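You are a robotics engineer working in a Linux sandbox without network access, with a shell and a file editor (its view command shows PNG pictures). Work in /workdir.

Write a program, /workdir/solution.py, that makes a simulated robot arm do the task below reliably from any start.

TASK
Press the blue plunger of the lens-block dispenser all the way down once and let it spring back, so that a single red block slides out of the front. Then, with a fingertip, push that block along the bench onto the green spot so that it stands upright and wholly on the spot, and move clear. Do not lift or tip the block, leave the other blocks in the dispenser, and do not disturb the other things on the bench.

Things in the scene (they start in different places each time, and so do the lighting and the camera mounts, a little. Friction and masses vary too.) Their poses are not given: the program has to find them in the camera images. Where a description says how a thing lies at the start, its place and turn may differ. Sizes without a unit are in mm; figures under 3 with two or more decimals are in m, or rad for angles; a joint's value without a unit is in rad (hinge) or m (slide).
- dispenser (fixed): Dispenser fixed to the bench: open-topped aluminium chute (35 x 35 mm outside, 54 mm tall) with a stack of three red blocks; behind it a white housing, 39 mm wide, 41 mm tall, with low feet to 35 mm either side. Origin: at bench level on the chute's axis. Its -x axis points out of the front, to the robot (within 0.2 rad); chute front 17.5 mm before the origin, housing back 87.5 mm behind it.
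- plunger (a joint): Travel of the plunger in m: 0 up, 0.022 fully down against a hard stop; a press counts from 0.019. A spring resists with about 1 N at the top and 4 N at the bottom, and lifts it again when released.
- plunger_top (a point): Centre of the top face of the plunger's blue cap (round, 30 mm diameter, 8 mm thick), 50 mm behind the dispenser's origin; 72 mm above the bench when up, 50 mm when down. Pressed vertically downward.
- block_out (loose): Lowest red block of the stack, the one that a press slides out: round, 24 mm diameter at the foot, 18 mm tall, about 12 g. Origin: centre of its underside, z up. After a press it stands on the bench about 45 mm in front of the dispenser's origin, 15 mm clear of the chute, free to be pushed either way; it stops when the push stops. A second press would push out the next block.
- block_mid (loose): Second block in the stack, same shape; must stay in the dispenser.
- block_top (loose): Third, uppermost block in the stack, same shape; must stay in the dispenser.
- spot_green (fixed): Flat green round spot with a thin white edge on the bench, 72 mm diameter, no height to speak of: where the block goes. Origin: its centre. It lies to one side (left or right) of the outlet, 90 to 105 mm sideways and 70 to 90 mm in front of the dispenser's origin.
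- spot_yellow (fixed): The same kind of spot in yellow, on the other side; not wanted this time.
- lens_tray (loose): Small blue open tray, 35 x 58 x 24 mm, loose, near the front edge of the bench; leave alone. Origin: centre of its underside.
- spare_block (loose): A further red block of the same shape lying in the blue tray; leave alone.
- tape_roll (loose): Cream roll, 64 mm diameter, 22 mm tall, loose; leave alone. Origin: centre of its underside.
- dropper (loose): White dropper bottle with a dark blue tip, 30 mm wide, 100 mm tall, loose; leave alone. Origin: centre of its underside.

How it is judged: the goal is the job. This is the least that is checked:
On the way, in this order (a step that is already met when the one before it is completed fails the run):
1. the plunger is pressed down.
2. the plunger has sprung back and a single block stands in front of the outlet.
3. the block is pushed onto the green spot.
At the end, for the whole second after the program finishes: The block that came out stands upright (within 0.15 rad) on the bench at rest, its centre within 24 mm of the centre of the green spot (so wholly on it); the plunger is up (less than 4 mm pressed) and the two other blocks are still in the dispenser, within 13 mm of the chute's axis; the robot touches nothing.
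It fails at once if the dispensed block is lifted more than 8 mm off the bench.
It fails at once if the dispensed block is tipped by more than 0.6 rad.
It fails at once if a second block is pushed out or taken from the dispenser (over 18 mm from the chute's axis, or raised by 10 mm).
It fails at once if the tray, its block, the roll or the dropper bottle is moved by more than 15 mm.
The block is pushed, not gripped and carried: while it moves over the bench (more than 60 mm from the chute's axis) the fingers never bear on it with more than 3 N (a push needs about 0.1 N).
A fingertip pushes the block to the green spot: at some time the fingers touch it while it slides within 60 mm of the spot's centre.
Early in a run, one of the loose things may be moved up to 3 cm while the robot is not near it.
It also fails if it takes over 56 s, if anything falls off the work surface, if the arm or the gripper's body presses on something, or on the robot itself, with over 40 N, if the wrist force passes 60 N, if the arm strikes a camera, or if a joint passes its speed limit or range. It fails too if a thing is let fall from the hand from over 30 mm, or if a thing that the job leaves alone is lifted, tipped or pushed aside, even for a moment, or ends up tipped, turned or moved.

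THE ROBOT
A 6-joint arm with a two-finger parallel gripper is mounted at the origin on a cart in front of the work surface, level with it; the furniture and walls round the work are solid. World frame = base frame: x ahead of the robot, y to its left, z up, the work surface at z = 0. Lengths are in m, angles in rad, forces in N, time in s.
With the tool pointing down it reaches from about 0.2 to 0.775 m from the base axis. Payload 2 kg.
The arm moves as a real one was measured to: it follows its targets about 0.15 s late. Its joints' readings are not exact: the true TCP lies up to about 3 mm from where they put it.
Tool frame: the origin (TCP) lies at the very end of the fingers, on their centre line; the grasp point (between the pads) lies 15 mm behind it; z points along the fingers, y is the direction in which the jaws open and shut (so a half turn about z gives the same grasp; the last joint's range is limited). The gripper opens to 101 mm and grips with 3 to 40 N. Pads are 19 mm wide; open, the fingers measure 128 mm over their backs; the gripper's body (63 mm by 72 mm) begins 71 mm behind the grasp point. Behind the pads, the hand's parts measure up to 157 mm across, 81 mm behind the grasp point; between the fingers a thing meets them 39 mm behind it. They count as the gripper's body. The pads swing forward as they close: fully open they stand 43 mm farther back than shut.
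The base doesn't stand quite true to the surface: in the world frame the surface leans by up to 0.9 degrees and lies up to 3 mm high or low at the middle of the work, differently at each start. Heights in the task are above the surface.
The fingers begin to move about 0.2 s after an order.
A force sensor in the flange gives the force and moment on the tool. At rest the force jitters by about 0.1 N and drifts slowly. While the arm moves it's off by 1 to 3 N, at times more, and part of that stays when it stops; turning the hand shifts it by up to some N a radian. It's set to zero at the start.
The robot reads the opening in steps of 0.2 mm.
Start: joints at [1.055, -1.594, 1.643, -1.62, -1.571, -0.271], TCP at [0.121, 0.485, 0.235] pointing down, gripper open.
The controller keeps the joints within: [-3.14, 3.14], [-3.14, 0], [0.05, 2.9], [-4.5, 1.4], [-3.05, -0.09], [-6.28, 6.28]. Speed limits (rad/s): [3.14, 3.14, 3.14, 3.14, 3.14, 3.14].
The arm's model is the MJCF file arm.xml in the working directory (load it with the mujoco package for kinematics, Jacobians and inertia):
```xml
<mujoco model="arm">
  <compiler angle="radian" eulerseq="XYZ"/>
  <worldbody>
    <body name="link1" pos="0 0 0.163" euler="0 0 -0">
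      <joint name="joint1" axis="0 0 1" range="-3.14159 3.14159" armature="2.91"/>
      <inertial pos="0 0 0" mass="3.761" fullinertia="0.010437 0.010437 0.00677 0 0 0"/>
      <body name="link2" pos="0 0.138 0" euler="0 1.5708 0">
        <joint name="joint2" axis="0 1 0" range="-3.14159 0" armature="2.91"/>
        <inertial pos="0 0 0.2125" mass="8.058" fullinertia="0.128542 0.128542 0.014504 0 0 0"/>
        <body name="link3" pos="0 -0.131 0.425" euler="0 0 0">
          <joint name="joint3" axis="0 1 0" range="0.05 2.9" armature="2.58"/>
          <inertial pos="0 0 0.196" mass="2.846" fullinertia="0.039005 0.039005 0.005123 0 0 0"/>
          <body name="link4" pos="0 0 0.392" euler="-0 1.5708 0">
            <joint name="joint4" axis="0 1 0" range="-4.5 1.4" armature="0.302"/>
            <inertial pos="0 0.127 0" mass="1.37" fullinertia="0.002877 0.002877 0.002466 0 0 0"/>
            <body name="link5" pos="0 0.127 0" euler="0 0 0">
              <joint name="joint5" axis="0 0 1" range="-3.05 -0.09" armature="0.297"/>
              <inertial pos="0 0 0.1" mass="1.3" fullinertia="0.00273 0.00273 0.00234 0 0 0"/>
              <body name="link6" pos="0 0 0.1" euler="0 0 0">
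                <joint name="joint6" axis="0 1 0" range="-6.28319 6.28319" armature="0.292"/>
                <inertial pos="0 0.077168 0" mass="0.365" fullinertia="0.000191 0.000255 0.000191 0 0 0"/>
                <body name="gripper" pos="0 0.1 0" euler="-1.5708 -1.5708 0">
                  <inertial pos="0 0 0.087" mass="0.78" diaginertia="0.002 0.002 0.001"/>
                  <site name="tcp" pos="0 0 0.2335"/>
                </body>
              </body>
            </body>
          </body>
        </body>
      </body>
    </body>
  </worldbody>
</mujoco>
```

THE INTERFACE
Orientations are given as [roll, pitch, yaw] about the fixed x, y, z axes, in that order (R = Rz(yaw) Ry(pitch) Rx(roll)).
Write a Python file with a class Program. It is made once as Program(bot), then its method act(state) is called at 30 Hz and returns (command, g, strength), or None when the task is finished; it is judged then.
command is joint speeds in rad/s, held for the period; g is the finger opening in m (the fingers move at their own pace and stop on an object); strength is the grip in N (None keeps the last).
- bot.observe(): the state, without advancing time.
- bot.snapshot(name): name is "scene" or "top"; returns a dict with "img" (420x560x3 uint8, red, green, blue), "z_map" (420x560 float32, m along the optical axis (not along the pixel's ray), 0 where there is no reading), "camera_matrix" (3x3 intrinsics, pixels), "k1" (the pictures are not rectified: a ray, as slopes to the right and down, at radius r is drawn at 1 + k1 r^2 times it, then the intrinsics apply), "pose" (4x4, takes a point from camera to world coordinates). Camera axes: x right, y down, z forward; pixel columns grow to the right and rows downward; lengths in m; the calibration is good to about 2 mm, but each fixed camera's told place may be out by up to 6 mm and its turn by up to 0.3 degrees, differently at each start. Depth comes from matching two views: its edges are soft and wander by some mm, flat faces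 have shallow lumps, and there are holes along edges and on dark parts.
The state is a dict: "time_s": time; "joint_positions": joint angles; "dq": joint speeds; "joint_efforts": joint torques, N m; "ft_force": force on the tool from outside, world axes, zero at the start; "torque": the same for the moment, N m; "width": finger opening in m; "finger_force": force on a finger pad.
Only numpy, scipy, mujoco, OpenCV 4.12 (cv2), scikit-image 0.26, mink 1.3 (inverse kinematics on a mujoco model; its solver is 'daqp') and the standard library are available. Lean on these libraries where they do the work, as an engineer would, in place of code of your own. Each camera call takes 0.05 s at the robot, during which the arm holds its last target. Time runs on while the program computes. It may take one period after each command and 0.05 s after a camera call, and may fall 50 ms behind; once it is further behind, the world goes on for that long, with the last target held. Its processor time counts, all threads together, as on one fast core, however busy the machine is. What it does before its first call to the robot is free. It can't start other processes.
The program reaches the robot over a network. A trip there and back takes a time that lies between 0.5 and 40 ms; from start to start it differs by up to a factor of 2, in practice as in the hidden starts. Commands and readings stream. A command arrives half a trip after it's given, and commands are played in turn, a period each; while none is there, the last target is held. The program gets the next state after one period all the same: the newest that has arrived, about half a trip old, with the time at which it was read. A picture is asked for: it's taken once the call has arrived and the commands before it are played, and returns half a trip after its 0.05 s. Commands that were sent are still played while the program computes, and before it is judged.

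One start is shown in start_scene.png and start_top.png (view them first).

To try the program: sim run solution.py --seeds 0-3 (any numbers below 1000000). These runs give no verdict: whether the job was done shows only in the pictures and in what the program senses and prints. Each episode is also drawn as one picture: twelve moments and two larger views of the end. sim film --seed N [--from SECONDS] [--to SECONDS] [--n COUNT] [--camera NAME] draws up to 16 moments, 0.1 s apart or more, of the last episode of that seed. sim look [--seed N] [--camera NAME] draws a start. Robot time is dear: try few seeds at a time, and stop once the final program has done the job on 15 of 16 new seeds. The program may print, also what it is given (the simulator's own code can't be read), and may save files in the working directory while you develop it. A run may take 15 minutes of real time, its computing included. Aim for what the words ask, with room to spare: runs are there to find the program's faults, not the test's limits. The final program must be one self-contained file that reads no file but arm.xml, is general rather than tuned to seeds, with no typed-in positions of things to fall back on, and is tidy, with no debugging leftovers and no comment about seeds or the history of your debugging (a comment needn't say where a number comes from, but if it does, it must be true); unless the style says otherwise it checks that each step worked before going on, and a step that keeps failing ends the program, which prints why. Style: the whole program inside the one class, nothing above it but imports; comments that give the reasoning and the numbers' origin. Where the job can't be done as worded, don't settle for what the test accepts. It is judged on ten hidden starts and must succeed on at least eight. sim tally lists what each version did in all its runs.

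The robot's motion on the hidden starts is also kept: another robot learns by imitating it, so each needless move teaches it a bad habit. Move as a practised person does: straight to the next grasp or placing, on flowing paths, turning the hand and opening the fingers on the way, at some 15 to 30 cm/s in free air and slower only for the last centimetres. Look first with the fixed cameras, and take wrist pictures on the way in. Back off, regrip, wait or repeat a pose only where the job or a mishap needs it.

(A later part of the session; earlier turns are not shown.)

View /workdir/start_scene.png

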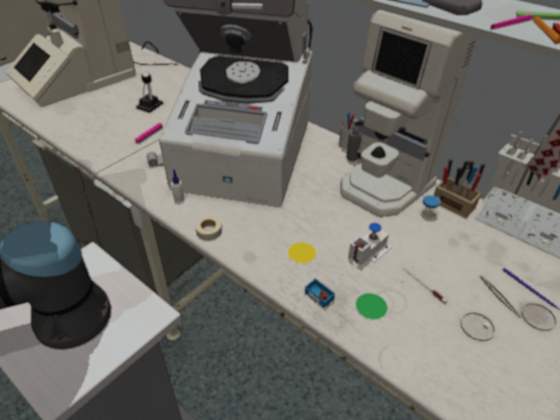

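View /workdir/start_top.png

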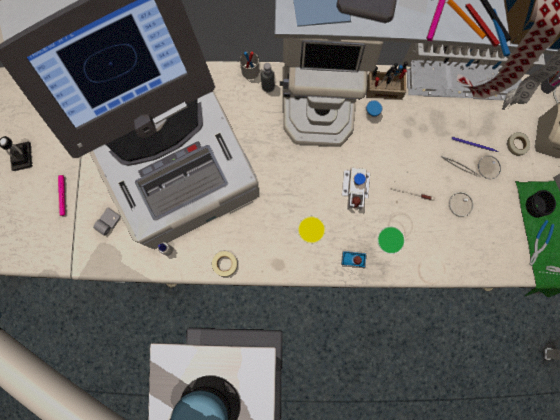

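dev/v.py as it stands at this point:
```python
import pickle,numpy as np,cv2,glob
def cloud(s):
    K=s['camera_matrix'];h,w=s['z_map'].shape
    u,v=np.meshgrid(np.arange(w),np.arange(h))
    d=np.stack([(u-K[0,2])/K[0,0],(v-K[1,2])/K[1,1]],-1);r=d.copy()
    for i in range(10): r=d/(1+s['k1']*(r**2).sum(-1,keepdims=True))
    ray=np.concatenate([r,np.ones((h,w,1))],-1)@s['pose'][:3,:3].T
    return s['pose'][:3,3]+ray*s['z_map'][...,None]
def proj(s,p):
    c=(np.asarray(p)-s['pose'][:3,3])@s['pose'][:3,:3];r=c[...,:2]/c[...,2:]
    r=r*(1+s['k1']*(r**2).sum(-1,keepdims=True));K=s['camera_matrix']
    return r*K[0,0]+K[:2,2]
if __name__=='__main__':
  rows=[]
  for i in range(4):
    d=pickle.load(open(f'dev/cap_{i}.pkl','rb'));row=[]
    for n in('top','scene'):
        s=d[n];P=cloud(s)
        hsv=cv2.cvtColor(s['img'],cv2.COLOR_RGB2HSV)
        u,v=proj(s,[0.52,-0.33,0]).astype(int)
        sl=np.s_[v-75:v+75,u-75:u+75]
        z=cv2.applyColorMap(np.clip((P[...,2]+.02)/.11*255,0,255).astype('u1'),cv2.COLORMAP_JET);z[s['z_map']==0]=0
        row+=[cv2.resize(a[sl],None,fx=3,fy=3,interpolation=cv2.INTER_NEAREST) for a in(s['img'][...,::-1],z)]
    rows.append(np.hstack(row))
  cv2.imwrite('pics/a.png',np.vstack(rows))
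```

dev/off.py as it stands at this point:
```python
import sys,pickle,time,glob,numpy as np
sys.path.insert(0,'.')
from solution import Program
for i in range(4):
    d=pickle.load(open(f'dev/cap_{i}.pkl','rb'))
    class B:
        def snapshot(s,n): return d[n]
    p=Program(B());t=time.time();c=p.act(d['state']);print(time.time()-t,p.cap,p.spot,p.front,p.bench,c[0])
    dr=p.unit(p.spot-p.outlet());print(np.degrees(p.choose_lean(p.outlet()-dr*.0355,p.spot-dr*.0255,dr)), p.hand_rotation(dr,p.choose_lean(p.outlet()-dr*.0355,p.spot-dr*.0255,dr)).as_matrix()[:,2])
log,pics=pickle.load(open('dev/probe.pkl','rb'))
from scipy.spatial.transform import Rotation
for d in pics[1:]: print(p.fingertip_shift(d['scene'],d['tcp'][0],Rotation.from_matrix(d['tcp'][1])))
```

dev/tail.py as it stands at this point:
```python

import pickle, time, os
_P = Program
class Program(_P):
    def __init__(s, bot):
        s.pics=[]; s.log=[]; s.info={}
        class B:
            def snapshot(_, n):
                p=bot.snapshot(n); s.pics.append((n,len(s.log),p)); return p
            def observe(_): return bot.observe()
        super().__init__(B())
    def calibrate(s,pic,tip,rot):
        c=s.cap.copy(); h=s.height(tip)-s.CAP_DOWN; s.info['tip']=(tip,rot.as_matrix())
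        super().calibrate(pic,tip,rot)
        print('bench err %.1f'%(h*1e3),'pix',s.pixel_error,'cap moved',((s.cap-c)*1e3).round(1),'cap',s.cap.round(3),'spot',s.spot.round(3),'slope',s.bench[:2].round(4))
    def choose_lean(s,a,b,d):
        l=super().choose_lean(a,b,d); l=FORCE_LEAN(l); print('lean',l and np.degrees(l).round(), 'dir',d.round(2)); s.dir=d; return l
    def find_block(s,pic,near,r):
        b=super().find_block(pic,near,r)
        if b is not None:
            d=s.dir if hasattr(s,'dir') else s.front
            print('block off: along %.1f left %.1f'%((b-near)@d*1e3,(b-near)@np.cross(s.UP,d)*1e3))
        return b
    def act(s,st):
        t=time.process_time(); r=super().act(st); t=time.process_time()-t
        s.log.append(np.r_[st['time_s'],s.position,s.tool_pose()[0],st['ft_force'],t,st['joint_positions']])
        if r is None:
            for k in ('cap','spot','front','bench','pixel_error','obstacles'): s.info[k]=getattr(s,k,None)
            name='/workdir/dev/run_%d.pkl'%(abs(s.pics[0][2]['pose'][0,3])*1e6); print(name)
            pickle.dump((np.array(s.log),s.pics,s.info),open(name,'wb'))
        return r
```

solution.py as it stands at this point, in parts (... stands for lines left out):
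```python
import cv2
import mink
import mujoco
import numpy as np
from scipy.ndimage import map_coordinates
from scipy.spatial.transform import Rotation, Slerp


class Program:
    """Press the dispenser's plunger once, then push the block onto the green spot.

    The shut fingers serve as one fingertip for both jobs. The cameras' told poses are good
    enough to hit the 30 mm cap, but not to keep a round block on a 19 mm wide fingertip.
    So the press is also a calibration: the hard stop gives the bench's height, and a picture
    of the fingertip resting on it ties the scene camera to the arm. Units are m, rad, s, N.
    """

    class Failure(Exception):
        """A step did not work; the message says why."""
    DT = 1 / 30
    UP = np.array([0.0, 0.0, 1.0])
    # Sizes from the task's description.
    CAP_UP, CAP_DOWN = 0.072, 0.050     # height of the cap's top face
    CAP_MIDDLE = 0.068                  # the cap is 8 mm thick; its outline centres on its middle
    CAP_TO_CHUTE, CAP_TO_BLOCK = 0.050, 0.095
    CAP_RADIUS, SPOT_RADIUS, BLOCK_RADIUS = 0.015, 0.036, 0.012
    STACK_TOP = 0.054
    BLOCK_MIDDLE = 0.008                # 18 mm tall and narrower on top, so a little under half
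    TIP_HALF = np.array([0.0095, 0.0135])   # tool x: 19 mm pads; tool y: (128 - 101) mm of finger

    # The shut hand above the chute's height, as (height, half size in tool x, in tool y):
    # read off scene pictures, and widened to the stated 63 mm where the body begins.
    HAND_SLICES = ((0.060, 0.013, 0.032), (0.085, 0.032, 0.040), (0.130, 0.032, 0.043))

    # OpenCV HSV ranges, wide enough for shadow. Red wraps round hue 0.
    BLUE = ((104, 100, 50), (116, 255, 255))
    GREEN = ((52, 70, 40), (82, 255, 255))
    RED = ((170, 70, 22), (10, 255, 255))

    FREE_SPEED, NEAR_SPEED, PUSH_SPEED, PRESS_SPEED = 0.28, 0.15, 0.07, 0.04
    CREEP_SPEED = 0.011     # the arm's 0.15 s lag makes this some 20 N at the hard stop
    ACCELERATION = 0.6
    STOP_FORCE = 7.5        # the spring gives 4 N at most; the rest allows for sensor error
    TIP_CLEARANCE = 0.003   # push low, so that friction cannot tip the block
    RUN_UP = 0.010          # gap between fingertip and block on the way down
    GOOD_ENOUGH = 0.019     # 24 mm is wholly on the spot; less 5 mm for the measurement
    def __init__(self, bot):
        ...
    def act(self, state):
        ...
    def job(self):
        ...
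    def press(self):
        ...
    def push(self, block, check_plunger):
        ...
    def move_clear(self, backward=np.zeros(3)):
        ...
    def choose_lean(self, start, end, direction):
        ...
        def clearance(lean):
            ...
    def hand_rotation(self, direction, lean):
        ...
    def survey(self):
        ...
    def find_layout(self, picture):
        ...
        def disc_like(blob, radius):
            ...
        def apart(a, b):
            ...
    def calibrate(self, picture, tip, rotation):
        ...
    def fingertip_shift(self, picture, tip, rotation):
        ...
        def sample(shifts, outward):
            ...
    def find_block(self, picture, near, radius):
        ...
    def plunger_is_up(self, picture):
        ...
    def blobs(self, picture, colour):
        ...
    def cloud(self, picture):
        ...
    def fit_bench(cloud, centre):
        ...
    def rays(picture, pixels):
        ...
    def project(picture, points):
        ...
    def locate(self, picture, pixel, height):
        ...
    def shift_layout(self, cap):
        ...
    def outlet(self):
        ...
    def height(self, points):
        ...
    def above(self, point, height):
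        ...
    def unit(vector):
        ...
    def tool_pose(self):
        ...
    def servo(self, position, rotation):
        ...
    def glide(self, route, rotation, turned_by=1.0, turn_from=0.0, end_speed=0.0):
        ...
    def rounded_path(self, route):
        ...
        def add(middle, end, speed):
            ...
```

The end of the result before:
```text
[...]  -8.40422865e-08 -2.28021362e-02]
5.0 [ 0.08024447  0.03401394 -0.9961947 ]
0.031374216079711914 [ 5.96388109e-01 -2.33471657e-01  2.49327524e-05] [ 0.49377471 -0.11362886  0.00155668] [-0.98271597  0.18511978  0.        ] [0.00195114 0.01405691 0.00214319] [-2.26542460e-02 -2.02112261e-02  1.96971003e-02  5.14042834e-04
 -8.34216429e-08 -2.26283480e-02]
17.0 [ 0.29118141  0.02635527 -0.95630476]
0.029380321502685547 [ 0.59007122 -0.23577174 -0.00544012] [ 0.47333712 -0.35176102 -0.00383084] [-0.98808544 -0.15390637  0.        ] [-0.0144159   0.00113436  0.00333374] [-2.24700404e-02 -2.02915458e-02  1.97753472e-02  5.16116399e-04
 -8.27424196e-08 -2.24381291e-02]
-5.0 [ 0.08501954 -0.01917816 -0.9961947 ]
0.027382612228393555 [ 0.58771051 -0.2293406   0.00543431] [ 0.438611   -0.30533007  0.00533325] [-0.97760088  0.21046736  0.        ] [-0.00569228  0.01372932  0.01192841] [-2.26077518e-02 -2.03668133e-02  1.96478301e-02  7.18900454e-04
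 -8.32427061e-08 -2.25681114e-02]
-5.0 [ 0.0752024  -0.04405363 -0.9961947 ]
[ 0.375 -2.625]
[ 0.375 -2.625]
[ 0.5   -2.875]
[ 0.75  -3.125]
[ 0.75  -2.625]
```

```bash
cd /workdir; cat > dev/go.sh <<'E'
cd /workdir; (cat solution.py; echo "FORCE_LEAN=lambda l: ${2:-l}" ; cat dev/tail.py) > dev/t.py; sim run dev/t.py --seeds $1
E
bash dev/go.sh 1-2
```

```text
seed 1: ran (11.25 s)
  peaks (forces smoothed over 0.04 s; joint_speed as a share of its limit): {'wrist_N': 16.84, 'joint_speed': 0.25}
  printed:
    bench err 2.3 pix [ 0.  -2.5] cap moved [-4.6 -8.9  2.4] cap [ 0.585 -0.245 -0.003] spot [ 0.469 -0.361 -0.001] slope [-0.0153  0.0016]
    block off: along -0.9 left 1.7
    lean -5.0 dir [-0.23 -0.97  0.  ]
    block off: along 1.5 left -0.9
    Done: the block stands 2 mm from the spot's centre.
    /workdir/dev/run_291709.pkl
seed 2: ran (11.72 s)
  peaks (forces smoothed over 0.04 s; joint_speed as a share of its limit): {'wrist_N': 13.94, 'joint_speed': 0.28}
  printed:
    bench err -2.5 pix [-2.5  -2.25] cap moved [-5.1 -6.4 -2.6] cap [ 0.591 -0.24  -0.002] spot [ 0.489 -0.12  -0.001] slope [0.0022 0.0141]
    block off: along -1.4 left 3.6
    lean 14.0 dir [-0.09  1.    0.  ]
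    block off: along -8.1 left 4.6
    Done: the block stands 9 mm from the spot's centre.
    /workdir/dev/run_257323.pkl
seed 1 drawn, picture: /workdir/pics/film_7_1.png
seed 2 drawn, picture: /workdir/pics/film_7_2.png
2 run
```

```bash
cd /workdir; cat > dev/show.py <<'E'
import sys;sys.path.insert(0,'dev')
from v import *
rows=[]
for f in sys.argv[1:]:
    L,pics,I=pickle.load(open(f'dev/run_{f}.pkl','rb'));row=[]
    sc=[p for p in pics if p[0]=='scene']
    for n,k,s in sc[1:4]:
        c=I['spot']*.6+I['cap']*.4 if len(row)==2 else I['cap']+I['front']*.04+[0,0,.04]
        u,v=proj(s,c).astype(int);o=np.array([u-36,v-36])
        a=cv2.resize(s['img'][v-36:v+36,u-36:u+36,::-1],None,fx=8,fy=8,interpolation=cv2.INTER_CUBIC)
        def dot(p,col): cv2.circle(a,tuple(((proj(s,p)+I['pixel_error']-o+.5)*8).astype(int)),2,col,-1)
        if not row:
            t,R=I['tip']
            for x in(-1,1):
                for y in(-1,1):
                    for z in(0,-.02): dot(t+R@[x*.0095,y*.0135,z],(0,255,255))
        for t in np.linspace(0,6.28,24): dot(I['spot']+.036*np.array([np.cos(t),np.sin(t),0]),(255,0,255))
        row.append(a)
    while len(row)<3: row.append(np.zeros((576,576,3),'u1'))
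    rows.append(np.hstack(row))
    print(f,'max compute',np.sort(L[:,10])[-4:].round(3),'median',np.median(L[:,10]).round(4))
cv2.imwrite('pics/a.png',np.vstack(rows))
E
python dev/show.py 291709 257323; sim film --seed 2 --from 5.5 --to 11.5 --n 12
python - <<'E'
import pickle,numpy as np
np.set_printoptions(precision=4,suppress=True,linewidth=200)
L,p,I=pickle.load(open('/workdir/dev/run_257323.pkl','rb'))
v=np.r_[0,np.linalg.norm(np.diff(L[:,4:7],axis=0),axis=1)/np.maximum(np.diff(L[:,0]),1e-3)]
print(np.c_[L[:,[0,4,5,6,7,8,9]],v][90::3])
E
```

View /workdir/pics/a.png

View /workdir/pics/film_7_2.png

```text
291709 max compute [0.004 0.005 0.021 0.054] median 0.0
257323 max compute [0.007 0.008 0.011 0.054] median 0.0
picture: /workdir/pics/part_0_2.png
[[ 3.1     0.5256 -0.1256  0.2353 -1.3036 -0.0287 -0.3496  0.2804]
 [ 3.2     0.541  -0.1489  0.2336 -2.0742 -0.8999  0.7611  0.28  ]
 [ 3.3     0.5557 -0.1712  0.2282 -1.1683 -1.7712  0.8808  0.2671]
 [ 3.4     0.5683 -0.1905  0.2186 -1.3815 -0.9125  0.8855  0.2427]
 [ 3.5     0.5785 -0.2061  0.2049 -1.3889 -0.8735  1.0499  0.2289]
 [ 3.6     0.5865 -0.2181  0.1868 -1.5091 -1.1186  1.3128  0.237 ]
 [ 3.7     0.5921 -0.2267  0.1639 -1.1198 -1.8885  1.1336  0.2595]
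 [ 3.8     0.5951 -0.2313  0.1385 -1.0075 -0.4558  1.1351  0.2563]
 [ 3.9     0.5961 -0.2329  0.1155 -1.5732 -0.5789  0.3834  0.2153]
 [ 4.      0.5963 -0.2333  0.0976 -0.8042 -0.1445 -0.2432  0.1606]
 [ 4.1     0.5963 -0.2334  0.0855 -1.223  -1.2525 -0.3162  0.1035]
 [ 4.2     0.5963 -0.2334  0.0783 -1.7724 -0.6385  0.4906  0.0595]
 [ 4.3     0.5963 -0.2335  0.0735 -0.9625 -0.9228  0.32    0.0448]
 [ 4.4     0.5964 -0.2335  0.0693 -1.2934 -1.0819  0.7592  0.0401]
 [ 4.5     0.5965 -0.2335  0.0653 -2.2726  0.3202  3.1222  0.0398]
 [ 4.6     0.5965 -0.2335  0.0617 -1.5389 -0.3307  3.0002  0.0335]
 [ 4.7     0.5965 -0.2334  0.0591 -1.717  -0.5264  3.2864  0.0229]
 [ 4.8     0.5965 -0.2334  0.0573 -1.5586  0.0192  2.9185  0.0149]
 [ 4.9     0.5965 -0.2334  0.0561 -1.9278 -0.0099  3.2221  0.0117]
 [ 5.      0.5965 -0.2334  0.0549 -2.0868  0.2382  3.0071  0.011 ]
 [ 5.1     0.5965 -0.2334  0.0538 -1.7932  0.0155  3.2521  0.0111]
 [ 5.2     0.5965 -0.2334  0.0527 -2.1204  0.4401  3.413   0.0109]
 [ 5.3     0.5965 -0.2334  0.0516 -2.3465  0.5405  3.6406  0.0112]
 [ 5.4     0.5965 -0.2334  0.0505 -2.5247  0.6422  4.1023  0.0108]
 [ 5.5     0.5965 -0.2334  0.0494 -2.7573  0.4365  4.0592  0.011 ]
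 [ 5.6     0.5965 -0.2334  0.0484 -2.4596  0.8608  4.2512  0.011 ]
 [ 5.7     0.5965 -0.2334  0.0475 -6.1383  2.6223 14.3426  0.0045]
 [ 5.85    0.5965 -0.2334  0.0479 -2.5462  0.2552  3.7493  0.0037]
 [ 5.95    0.5964 -0.2334  0.05   -1.6065  0.0801  1.9374  0.0335]
 [ 6.05    0.5964 -0.2334  0.0566 -1.7647 -0.312   1.225   0.0833]
 [ 6.15    0.5962 -0.2335  0.0679 -0.7584  0.0607 -0.3903  0.1248]
 [ 6.3     0.592  -0.2349  0.085  -0.8342 -1.2469  0.1471  0.112 ]
 [ 6.4     0.5874 -0.2363  0.0912 -0.7378 -0.8405 -0.368   0.0826]
 [ 6.5     0.5781 -0.2391  0.0953 -0.2371 -1.0326  0.2789  0.1184]
 [ 6.6     0.5642 -0.2434  0.0969 -0.5316 -1.6059 -0.2154  0.1619]
 [ 6.7     0.5466 -0.2488  0.0965 -0.554  -0.2746 -0.4347  0.1902]
 [ 6.8     0.53   -0.2538  0.0927 -0.3182 -0.3103  0.3146  0.1688]
 [ 6.9     0.5174 -0.2575  0.085  -2.0079 -1.1371  0.9761  0.148 ]
 [ 7.      0.5088 -0.2601  0.0728 -1.2008 -1.2196  0.7767  0.1565]
 [ 7.1     0.5042 -0.2612  0.0571 -1.9006 -0.7302  0.6354  0.1627]
 [ 7.2     0.5027 -0.2616  0.0419 -1.5539 -1.151   0.0925  0.1481]
 [ 7.3     0.5021 -0.2615  0.0293 -1.154  -1.0233  0.2987  0.1129]
 [ 7.4     0.502  -0.2615  0.0202 -1.6781 -0.8448  0.1457  0.0826]
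 [ 7.5     0.502  -0.2614  0.0128 -1.2971 -1.0608  0.1624  0.0721]
 [ 7.6     0.5018 -0.2599  0.0067 -1.2344 -1.5299  0.3379  0.0563]
 [ 7.7     0.5014 -0.256   0.0037 -1.356  -1.0139 -0.4176  0.0468]
 [ 7.8     0.5011 -0.2519  0.0028 -1.7468 -1.2875  0.0836  0.0411]
 [ 7.9     0.5006 -0.2471  0.0026 -2.2038 -2.0279 -0.1667  0.0534]
 [ 8.      0.5001 -0.241   0.0026 -1.2976 -1.5338  0.2717  0.0649]
 [ 8.1     0.4995 -0.2343  0.0027 -1.0136 -1.6717  0.8415  0.068 ]
 [ 8.2     0.4988 -0.2274  0.0028 -1.2576 -1.5068  0.0577  0.0691]
 [ 8.3     0.4982 -0.2206  0.0029 -1.5378 -0.9521 -0.1069  0.0693]
 [ 8.4     0.4975 -0.2137  0.003  -1.033  -1.2981 -0.1972  0.0694]
 [ 8.5     0.4969 -0.2067  0.0031 -1.1716 -1.9518 -0.4298  0.0695]
 [ 8.6     0.4962 -0.1998  0.0032 -0.9952 -1.5389 -0.5702  0.0693]
 [ 8.7     0.4956 -0.1929  0.0033 -1.2611 -1.5178 -0.3008  0.0696]
 [ 8.8     0.4949 -0.186   0.0034 -1.1711 -1.6631  0.2337  0.0692]
 [ 8.9     0.4943 -0.1791  0.0035 -1.1464 -1.1697 -0.1717  0.0695]
 [ 9.      0.4936 -0.1722  0.0036 -2.013  -1.3754 -0.0385  0.0694]
 [ 9.1     0.493  -0.1653  0.0037 -1.5255 -1.4684 -0.0342  0.0693]
 [ 9.2     0.4924 -0.1584  0.0038 -1.1696 -1.1025 -0.8764  0.0694]
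 [ 9.3     0.4917 -0.1518  0.0039 -1.2813 -1.3005 -0.196   0.0631]
 [ 9.4     0.4914 -0.1477  0.004  -1.5538 -0.6774 -0.0589  0.0286]
 [ 9.5     0.4913 -0.1481  0.0047 -1.4936 -0.8174 -0.6676  0.0242]
 [ 9.6     0.4917 -0.1525  0.0074 -1.207  -1.2616 -1.0662  0.0617]
 [ 9.7     0.492  -0.1565  0.0137 -0.9787 -1.336  -0.895   0.0839]
 [ 9.8     0.4923 -0.159   0.0245 -1.3389 -1.4197 -1.1436  0.1239]
 [ 9.9     0.4927 -0.161   0.0381 -1.4762 -1.1826 -0.7131  0.1426]
 [10.      0.4929 -0.1629  0.0526 -2.1384 -0.5341  0.2407  0.1479]
 [10.1     0.4931 -0.1647  0.0671 -1.1291 -1.2818 -0.6068  0.1436]
 [10.2     0.4933 -0.1662  0.0793 -1.8422 -1.4019  0.0993  0.1085]
 [10.3     0.4934 -0.1671  0.0866 -1.076  -1.1496 -0.3475  0.0558]]
```

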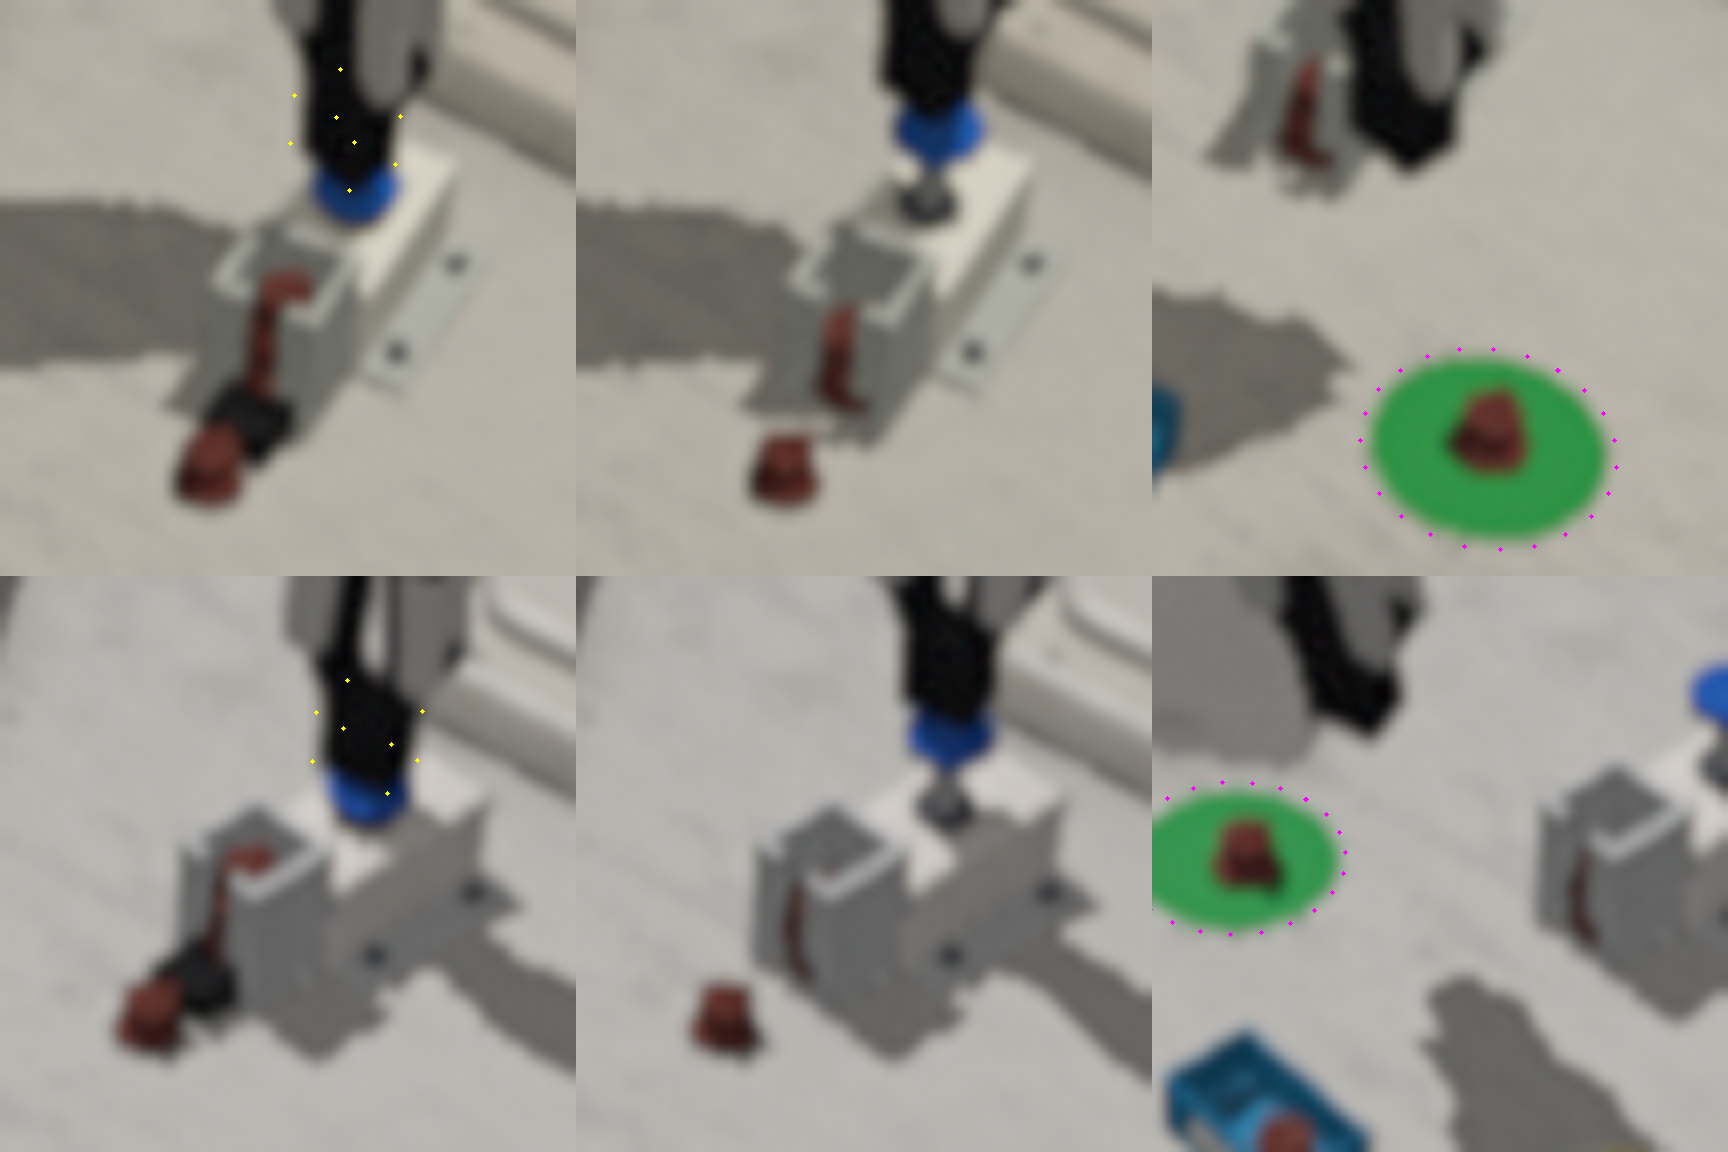

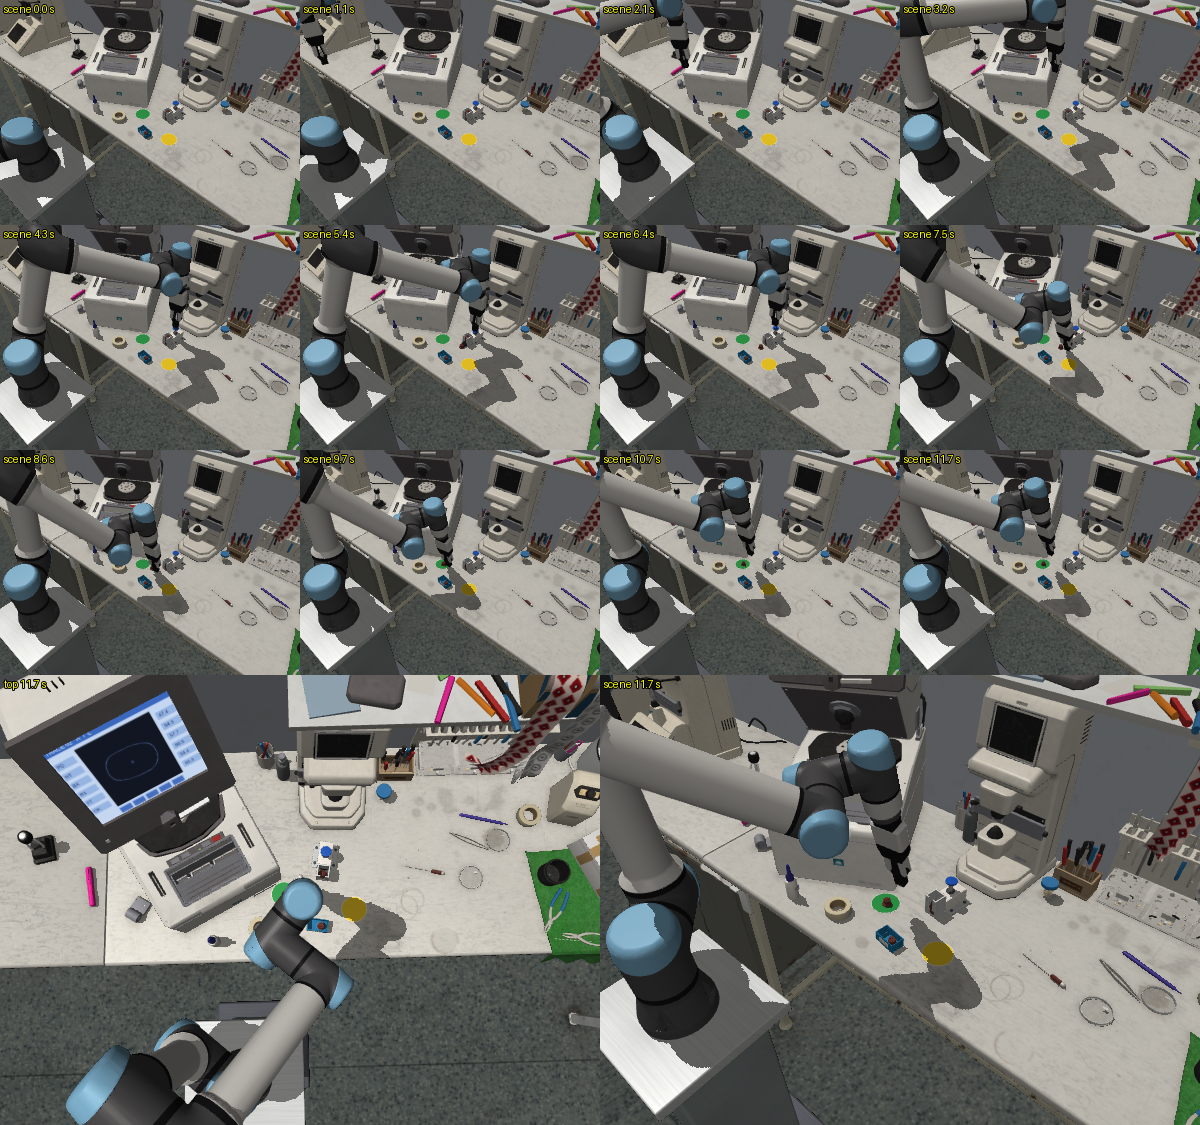

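```bash
cd /workdir; cat > dev/tip.py <<'E'
import sys;sys.path.insert(0,'dev')
from v import *
from scipy.ndimage import map_coordinates
log,pics=pickle.load(open('dev/probe.pkl','rb'))
row=[]
for d in pics[3:]:
    s=d['scene'];p,R=d['tcp'];cam=s['pose'][:3,3]
    view=(p-cam)*[1,1,0];view/=np.linalg.norm(view);side=np.array([view[1],-view[0],0])
    print('view in tool',view@R, 'side',side@R)
    a,z=np.meshgrid(np.arange(-.06,.06,.0002),np.arange(.15,-.03,-.0002))
    uv=proj(s,p+a[...,None]*side+z[...,None]*[0,0,1]).astype('f4')
    im=cv2.remap(s['img'][...,::-1],uv[...,0],uv[...,1],cv2.INTER_CUBIC)
    V=im.max(2).astype(float)
    for h in (0,4,8,12,16,20,25,30,35):
        r=V[int((150-h)*5)];c=300;lo=r[270:330].min()
        i=np.argmin(r[270:330])+270
        def edge(sg):
            j=i
            while r[j]<lo+25:j+=sg
            bg=r[j+sg*30];j=i
            while r[j]<(lo+bg)/2:j+=sg
            return (j-300)*.2
        try:print(h,round(edge(-1),1),round(edge(1),1),round(edge(1)-edge(-1),1))
        except Exception: pass
    for k in range(0,900,50): cv2.line(im,(0,k),(20,k),(0,0,255))
    for k in range(0,600,50): cv2.line(im,(k,880),(k,900),(0,0,255))
    cv2.circle(im,(300,750),3,(255,0,255),-1);row.append((255*(im/255)**.6).astype('u1'))
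cv2.imwrite('pics/a.png',np.hstack(row))
E
python dev/tip.py
```

View /workdir/pics/a.png

```text
view in tool [ 8.81172747e-01 -4.72794447e-01 -6.26058101e-06] side [4.72794447e-01 8.81172747e-01 6.83473554e-07]
0 -0.8 10.4 11.2
4 -7.4 12.0 19.4
8 -13.4 14.0 27.4
12 -13.8 15.2 29.0
16 -13.4 15.2 28.6
20 -13.4 15.0 28.4
25 -13.4 15.4 28.8
30 -13.4 14.2 27.6
35 -14.4 8.6 23.0
view in tool [ 1.94842328e-01 -9.80834577e-01  3.93257550e-06] side [ 9.80834577e-01  1.94842328e-01 -4.38782903e-06]
0 -6.8 12.2 19.0
4 -7.0 12.2 19.2
8 -7.6 12.2 19.8
12 -8.6 12.6 21.2
16 -10.0 13.0 23.0
20 1.8 12.6 10.8
25 1.6 12.4 10.8
30 1.4 12.2 10.8
35 1.2 11.8 10.6
view in tool [9.81124564e-01 1.93376809e-01 8.24580502e-06] side [-1.93376809e-01  9.81124564e-01 -1.49949029e-06]
0 -10.4 1.6 12.0
4 -11.0 14.2 25.2
8 -11.4 14.4 25.8
12 -11.8 14.8 26.6
16 -12.2 14.8 27.0
20 -12.4 14.6 27.0
25 -13.4 14.6 28.0
30 -15.4 15.8 31.2
35 -11.6 17.4 29.0
```

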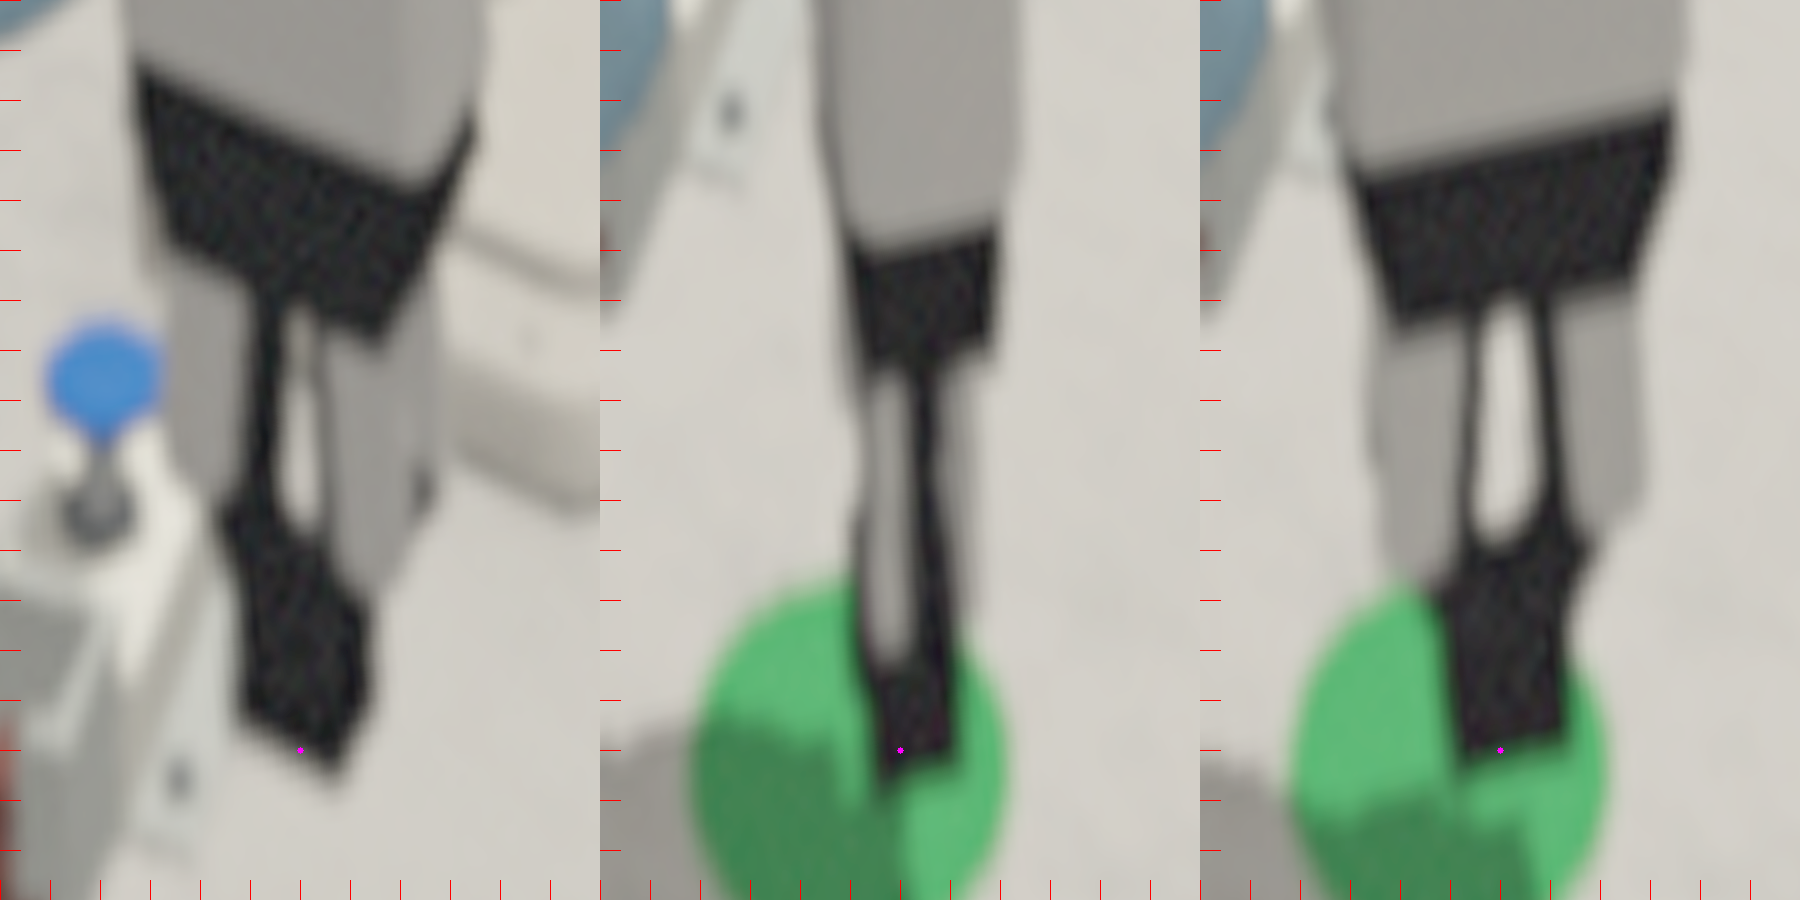

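```bash
cd /workdir; python - <<'E'
s=open('solution.py').read()
s=s.replace("""    TIP_HALF = np.array([0.0095, 0.0135])   # tool x: 19 mm pads; tool y: (128 - 101) mm of finger

    # The shut hand above the chute's height, as (height, half size in tool x, in tool y):
    # read off scene pictures, and widened to the stated 63 mm where the body begins.
""","""
    # The shut hand, read off scene pictures: the tip's half size in tool x and y, and slices
    # (height, half x, half y) higher up, widened to the stated 63 mm where the body begins.
    TIP_HALF = np.array([0.0075, 0.012])
""").replace("on a 19 mm wide fingertip","on a 15 mm wide fingertip")
open('solution.py','w').write(s)
t=open('dev/tail.py').read()
t=t.replace("""        if r is None:
""","""        if TRACK and r is not None and hasattr(s,'dir') and s.height(s.tool_pose()[0])<.009 and len(s.log)%9==0:
            pic=s.bot.snapshot('scene'); tip=s.tool_pose()[0]; b=_P.find_block(s,pic,tip,.05)
            if b is not None: print('   to go %.0f  block rel. tip: along %.1f left %.1f'%((s.spot-b)@s.dir*1e3,(b-tip)@s.dir*1e3,(b-tip)@np.cross(s.UP,s.dir)*1e3))
        if r is None:
""")
open('dev/tail.py','w').write(t)
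E
sed -i 's/echo "FORCE_LEAN/echo "TRACK=${3:-0}; FORCE_LEAN/' dev/go.sh
python dev/off.py | tail -5; bash dev/go.sh 2-3 l 1;  bash dev/go.sh 0 'np.sign(l)*.3' 1
```

```text
[ 0.375 -2.   ]
[ 0.375 -2.   ]
[ 0.625 -2.   ]
[ 0.375 -2.5  ]
[ 0.625 -2.   ]
seed 2: ran (12.04 s)
  peaks (forces smoothed over 0.04 s; joint_speed as a share of its limit): {'wrist_N': 13.94, 'joint_speed': 0.28}
  printed:
    bench err -2.5 pix [-2.5 -1.5] cap moved [-2.7 -4.8 -2.5] cap [ 0.594 -0.238 -0.002] spot [ 0.491 -0.118 -0.001] slope [0.0022 0.0141]
    block off: along -1.2 left 3.6
    lean 14.0 dir [-0.09  1.    0.  ]
       to go 108  block rel. tip: along 28.0 left 1.1
       to go 99  block rel. tip: along 22.0 left 3.6
       to go 77  block rel. tip: along 22.5 left 3.5
       to go 57  block rel. tip: along 22.2 left 4.0
       to go 36  block rel. tip: along 21.7 left 4.4
    block off: along -4.4 left 3.8
    Done: the block stands 6 mm from the spot's centre.
    /workdir/dev/run_257323.pkl
seed 3: ran (11.94 s)
  peaks (forces smoothed over 0.04 s; joint_speed as a share of its limit): {'wrist_N': 13.36, 'joint_speed': 0.24}
  printed:
    bench err -0.5 pix [-0.25 -1.25] cap moved [-2.5 -0.  -0.5] cap [ 0.606 -0.218 -0.002] spot [ 0.47  -0.123 -0.003] slope [0.0119 0.0026]
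    block off: along -1.0 left 3.6
    lean 5.0 dir [-0.39  0.92 -0.  ]
       to go 110  block rel. tip: along 20.8 left 2.7
       to go 90  block rel. tip: along 21.1 left 4.6
       to go 70  block rel. tip: along 20.6 left 5.4
       to go 49  block rel. tip: along 20.4 left 5.5
       to go 29  block rel. tip: along 19.9 left 5.0
       to go 8  block rel. tip: along 20.2 left 5.8
    Stopped: the block cannot be seen after the push
    /workdir/dev/run_255601.pkl
seed 2 drawn, picture: /workdir/pics/film_9_2.png
seed 3 drawn, picture: /workdir/pics/film_9_3.png
2 run
seed 0: ran (7.93 s)
  peaks (forces smoothed over 0.04 s; joint_speed as a share of its limit): {'wrist_N': 14.08, 'joint_speed': 0.25}
  printed:
    bench err -4.7 pix [ 0.25  -1.125] cap moved [-1.6 -0.  -4.7] cap [ 0.586 -0.229  0.001] spot [ 0.437 -0.305  0.001] slope [-0.0049  0.0145]
    Stopped: no block seen at the outlet; a second press could eject two
    /workdir/dev/run_275311.pkl
seed 0 drawn, picture: /workdir/pics/film_10_0.png
1 run
```

```bash
cd /workdir; cat > dev/s2.py <<'E'
import sys;sys.path.insert(0,'dev');sys.path.insert(0,'.')
from v import *
from solution import Program
rows=[]
for f,idx in (('255601',(2,4,6,-1)),('275311',(1,2,-1,-1)),('257323',(2,5,7,-1))):
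    L,pics,I=pickle.load(open(f'dev/run_{f}.pkl','rb'));row=[]
    p=Program(None);p.__dict__.update(I)
    for i in idx:
        s=pics[i][2];c=(I['spot']+p.outlet())/2 if f!='275311' else p.outlet()
        u,v=proj(s,c).astype(int);o=np.array([u-28,v-28])
        a=cv2.resize(s['img'][v-28:v+28,u-28:u+28,::-1],None,fx=8,fy=8,interpolation=0);row.append(a)
        for b in p.blobs(s,p.RED):
            if np.linalg.norm(b['point']-c)<.08: print(f,i,b['pixel']-o,b['area'],p.height(b['point']))
        if i==-1: print(cv2.cvtColor(s['img'],cv2.COLOR_RGB2HSV)[v-6:v+4,u-6:u+6].transpose(2,0,1)) if f=='275311' else 0
    rows.append(np.hstack(row))
cv2.imwrite('pics/a.png',np.vstack(rows))
E
python dev/s2.py
```

View /workdir/pics/a.png

```text
255601 2 [49.6        30.88333333] 0.0003683422469692738 0.010436509903659338
255601 4 [49.66 31.72] 0.0003045062873465957 0.012204517349578791
255601 6 [56.77272727 18.27272727] 0.00013828810922118342 0.024343919622505976
255601 6 [33.87755102 28.40816327] 0.0003034005112443459 0.010609434795240222
255601 -1 [56.85714286 17.76190476] 0.00013274746819446392 0.023013423692678982
255601 -1 [ 8.63333333 22.1       ] 0.0001909438877712901 0.009570062280078048
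275311 1 [42.2  5.7] 5.980514548518879e-05 0.0520720045641245
[[[ 30  24  24  18  15  13  11  13   9  15  24  24]
  [ 24  23  24  13   9   9   8   6   6  13  20  24]
  [ 24  24  20  13   9   7   7   7   6   8  17  23]
  [ 24  24  19  16   6   9   7   7   7  10   9  18]
  [ 30  20  13  10   9   7   5   7   5   6   6  20]
  [ 24  17  13   9   7   7   5   5   7   9   9  11]
  [ 18  15  12  10   9   7   7   7   7   7   9  13]
  [ 24  20  11   9   9   7   7   8   8   8  10  17]
  [ 23  23  13   9   7   7   9   6   9   8  17  18]
  [ 24  23  15  15  15  13  12  10  13  17  20  30]]

 [[  6   7   8   8  16  21  20  23  25  16   8   7]
  [  7   6   8  13  27  46  55  58  47  21  10   8]
  [  7   7  10  15  45  66  67  64  57  28  13   7]
  [  7   7  13  25  46  62  65  66  65  35  16  10]
  [  6   9  16  31  59  62  60  62  62  48  28  15]
  [  7  11  18  42  66  62  61  61  66  57  43  22]
  [  7  10  24  51  62  65  62  65  62  61  46  25]
  [  8  12  21  47  60  61  61  58  64  55  36  18]
  [  7   9  18  29  41  44  48  51  47  34  24  12]
  [  9   9  10  15  22  25  29  26  25  19  15  10]]

 [[176 175 170 154 130 111 104 101 104 131 163 174]
  [174 171 162 133  96  77  70  70  76 110 152 170]
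  [174 171 159 120  80  70  69  68  71 100 136 152]
  [176 172 154 114  77  70  71  70  71  88 114 123]
  [178 171 143  99  73  70  72  70  70  75  92  99]
  [176 163 125  84  70  70  71  71  70  71  78  93]
  [171 148 108  75  70  71  70  71  70  71  77  92]
  [158 129  97  76  72  71  71  70  72  74  84  97]
  [145 115  97  87  81  76  74  75  76  83  94 103]
  [140 112 104 100  94  90  88  87  90  95 103 106]]]
[[[ 30  24  24  18  15  13  11  13   9  15  24  24]
  [ 24  23  24  13   9   9   8   6   6  13  20  24]
  [ 24  24  20  13   9   7   7   7   6   8  17  23]
  [ 24  24  19  16   6   9   7   7   7  10   9  18]
  [ 30  20  13  10   9   7   5   7   5   6   6  20]
  [ 24  17  13   9   7   7   5   5   7   9   9  11]
  [ 18  15  12  10   9   7   7   7   7   7   9  13]
  [ 24  20  11   9   9   7   7   8   8   8  10  17]
  [ 23  23  13   9   7   7   9   6   9   8  17  18]
  [ 24  23  15  15  15  13  12  10  13  17  20  30]]

 [[  6   7   8   8  16  21  20  23  25  16   8   7]
  [  7   6   8  13  27  46  55  58  47  21  10   8]
  [  7   7  10  15  45  66  67  64  57  28  13   7]
  [  7   7  13  25  46  62  65  66  65  35  16  10]
  [  6   9  16  31  59  62  60  62  62  48  28  15]
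  [  7  11  18  42  66  62  61  61  66  57  43  22]
  [  7  10  24  51  62  65  62  65  62  61  46  25]
  [  8  12  21  47  60  61  61  58  64  55  36  18]
  [  7   9  18  29  41  44  48  51  47  34  24  12]
  [  9   9  10  15  22  25  29  26  25  19  15  10]]

 [[176 175 170 154 130 111 104 101 104 131 163 174]
  [174 171 162 133  96  77  70  70  76 110 152 170]
  [174 171 159 120  80  70  69  68  71 100 136 152]
  [176 172 154 114  77  70  71  70  71  88 114 123]
  [178 171 143  99  73  70  72  70  70  75  92  99]
  [176 163 125  84  70  70  71  71  70  71  78  93]
  [171 148 108  75  70  71  70  71  70  71  77  92]
  [158 129  97  76  72  71  71  70  72  74  84  97]
  [145 115  97  87  81  76  74  75  76  83  94 103]
  [140 112 104 100  94  90  88  87  90  95 103 106]]]
257323 2 [44.72222222 33.18518519] 0.00033248880518072833 0.011675832288884684
257323 5 [41.275 32.725] 0.0002424963461331513 0.018818393855639905
257323 7 [27.21212121 26.06060606] 0.00020570594255765132 0.019355643093532597
257323 -1 [10.35483871 17.83870968] 0.00020467542492253607 0.010786050289932767
```

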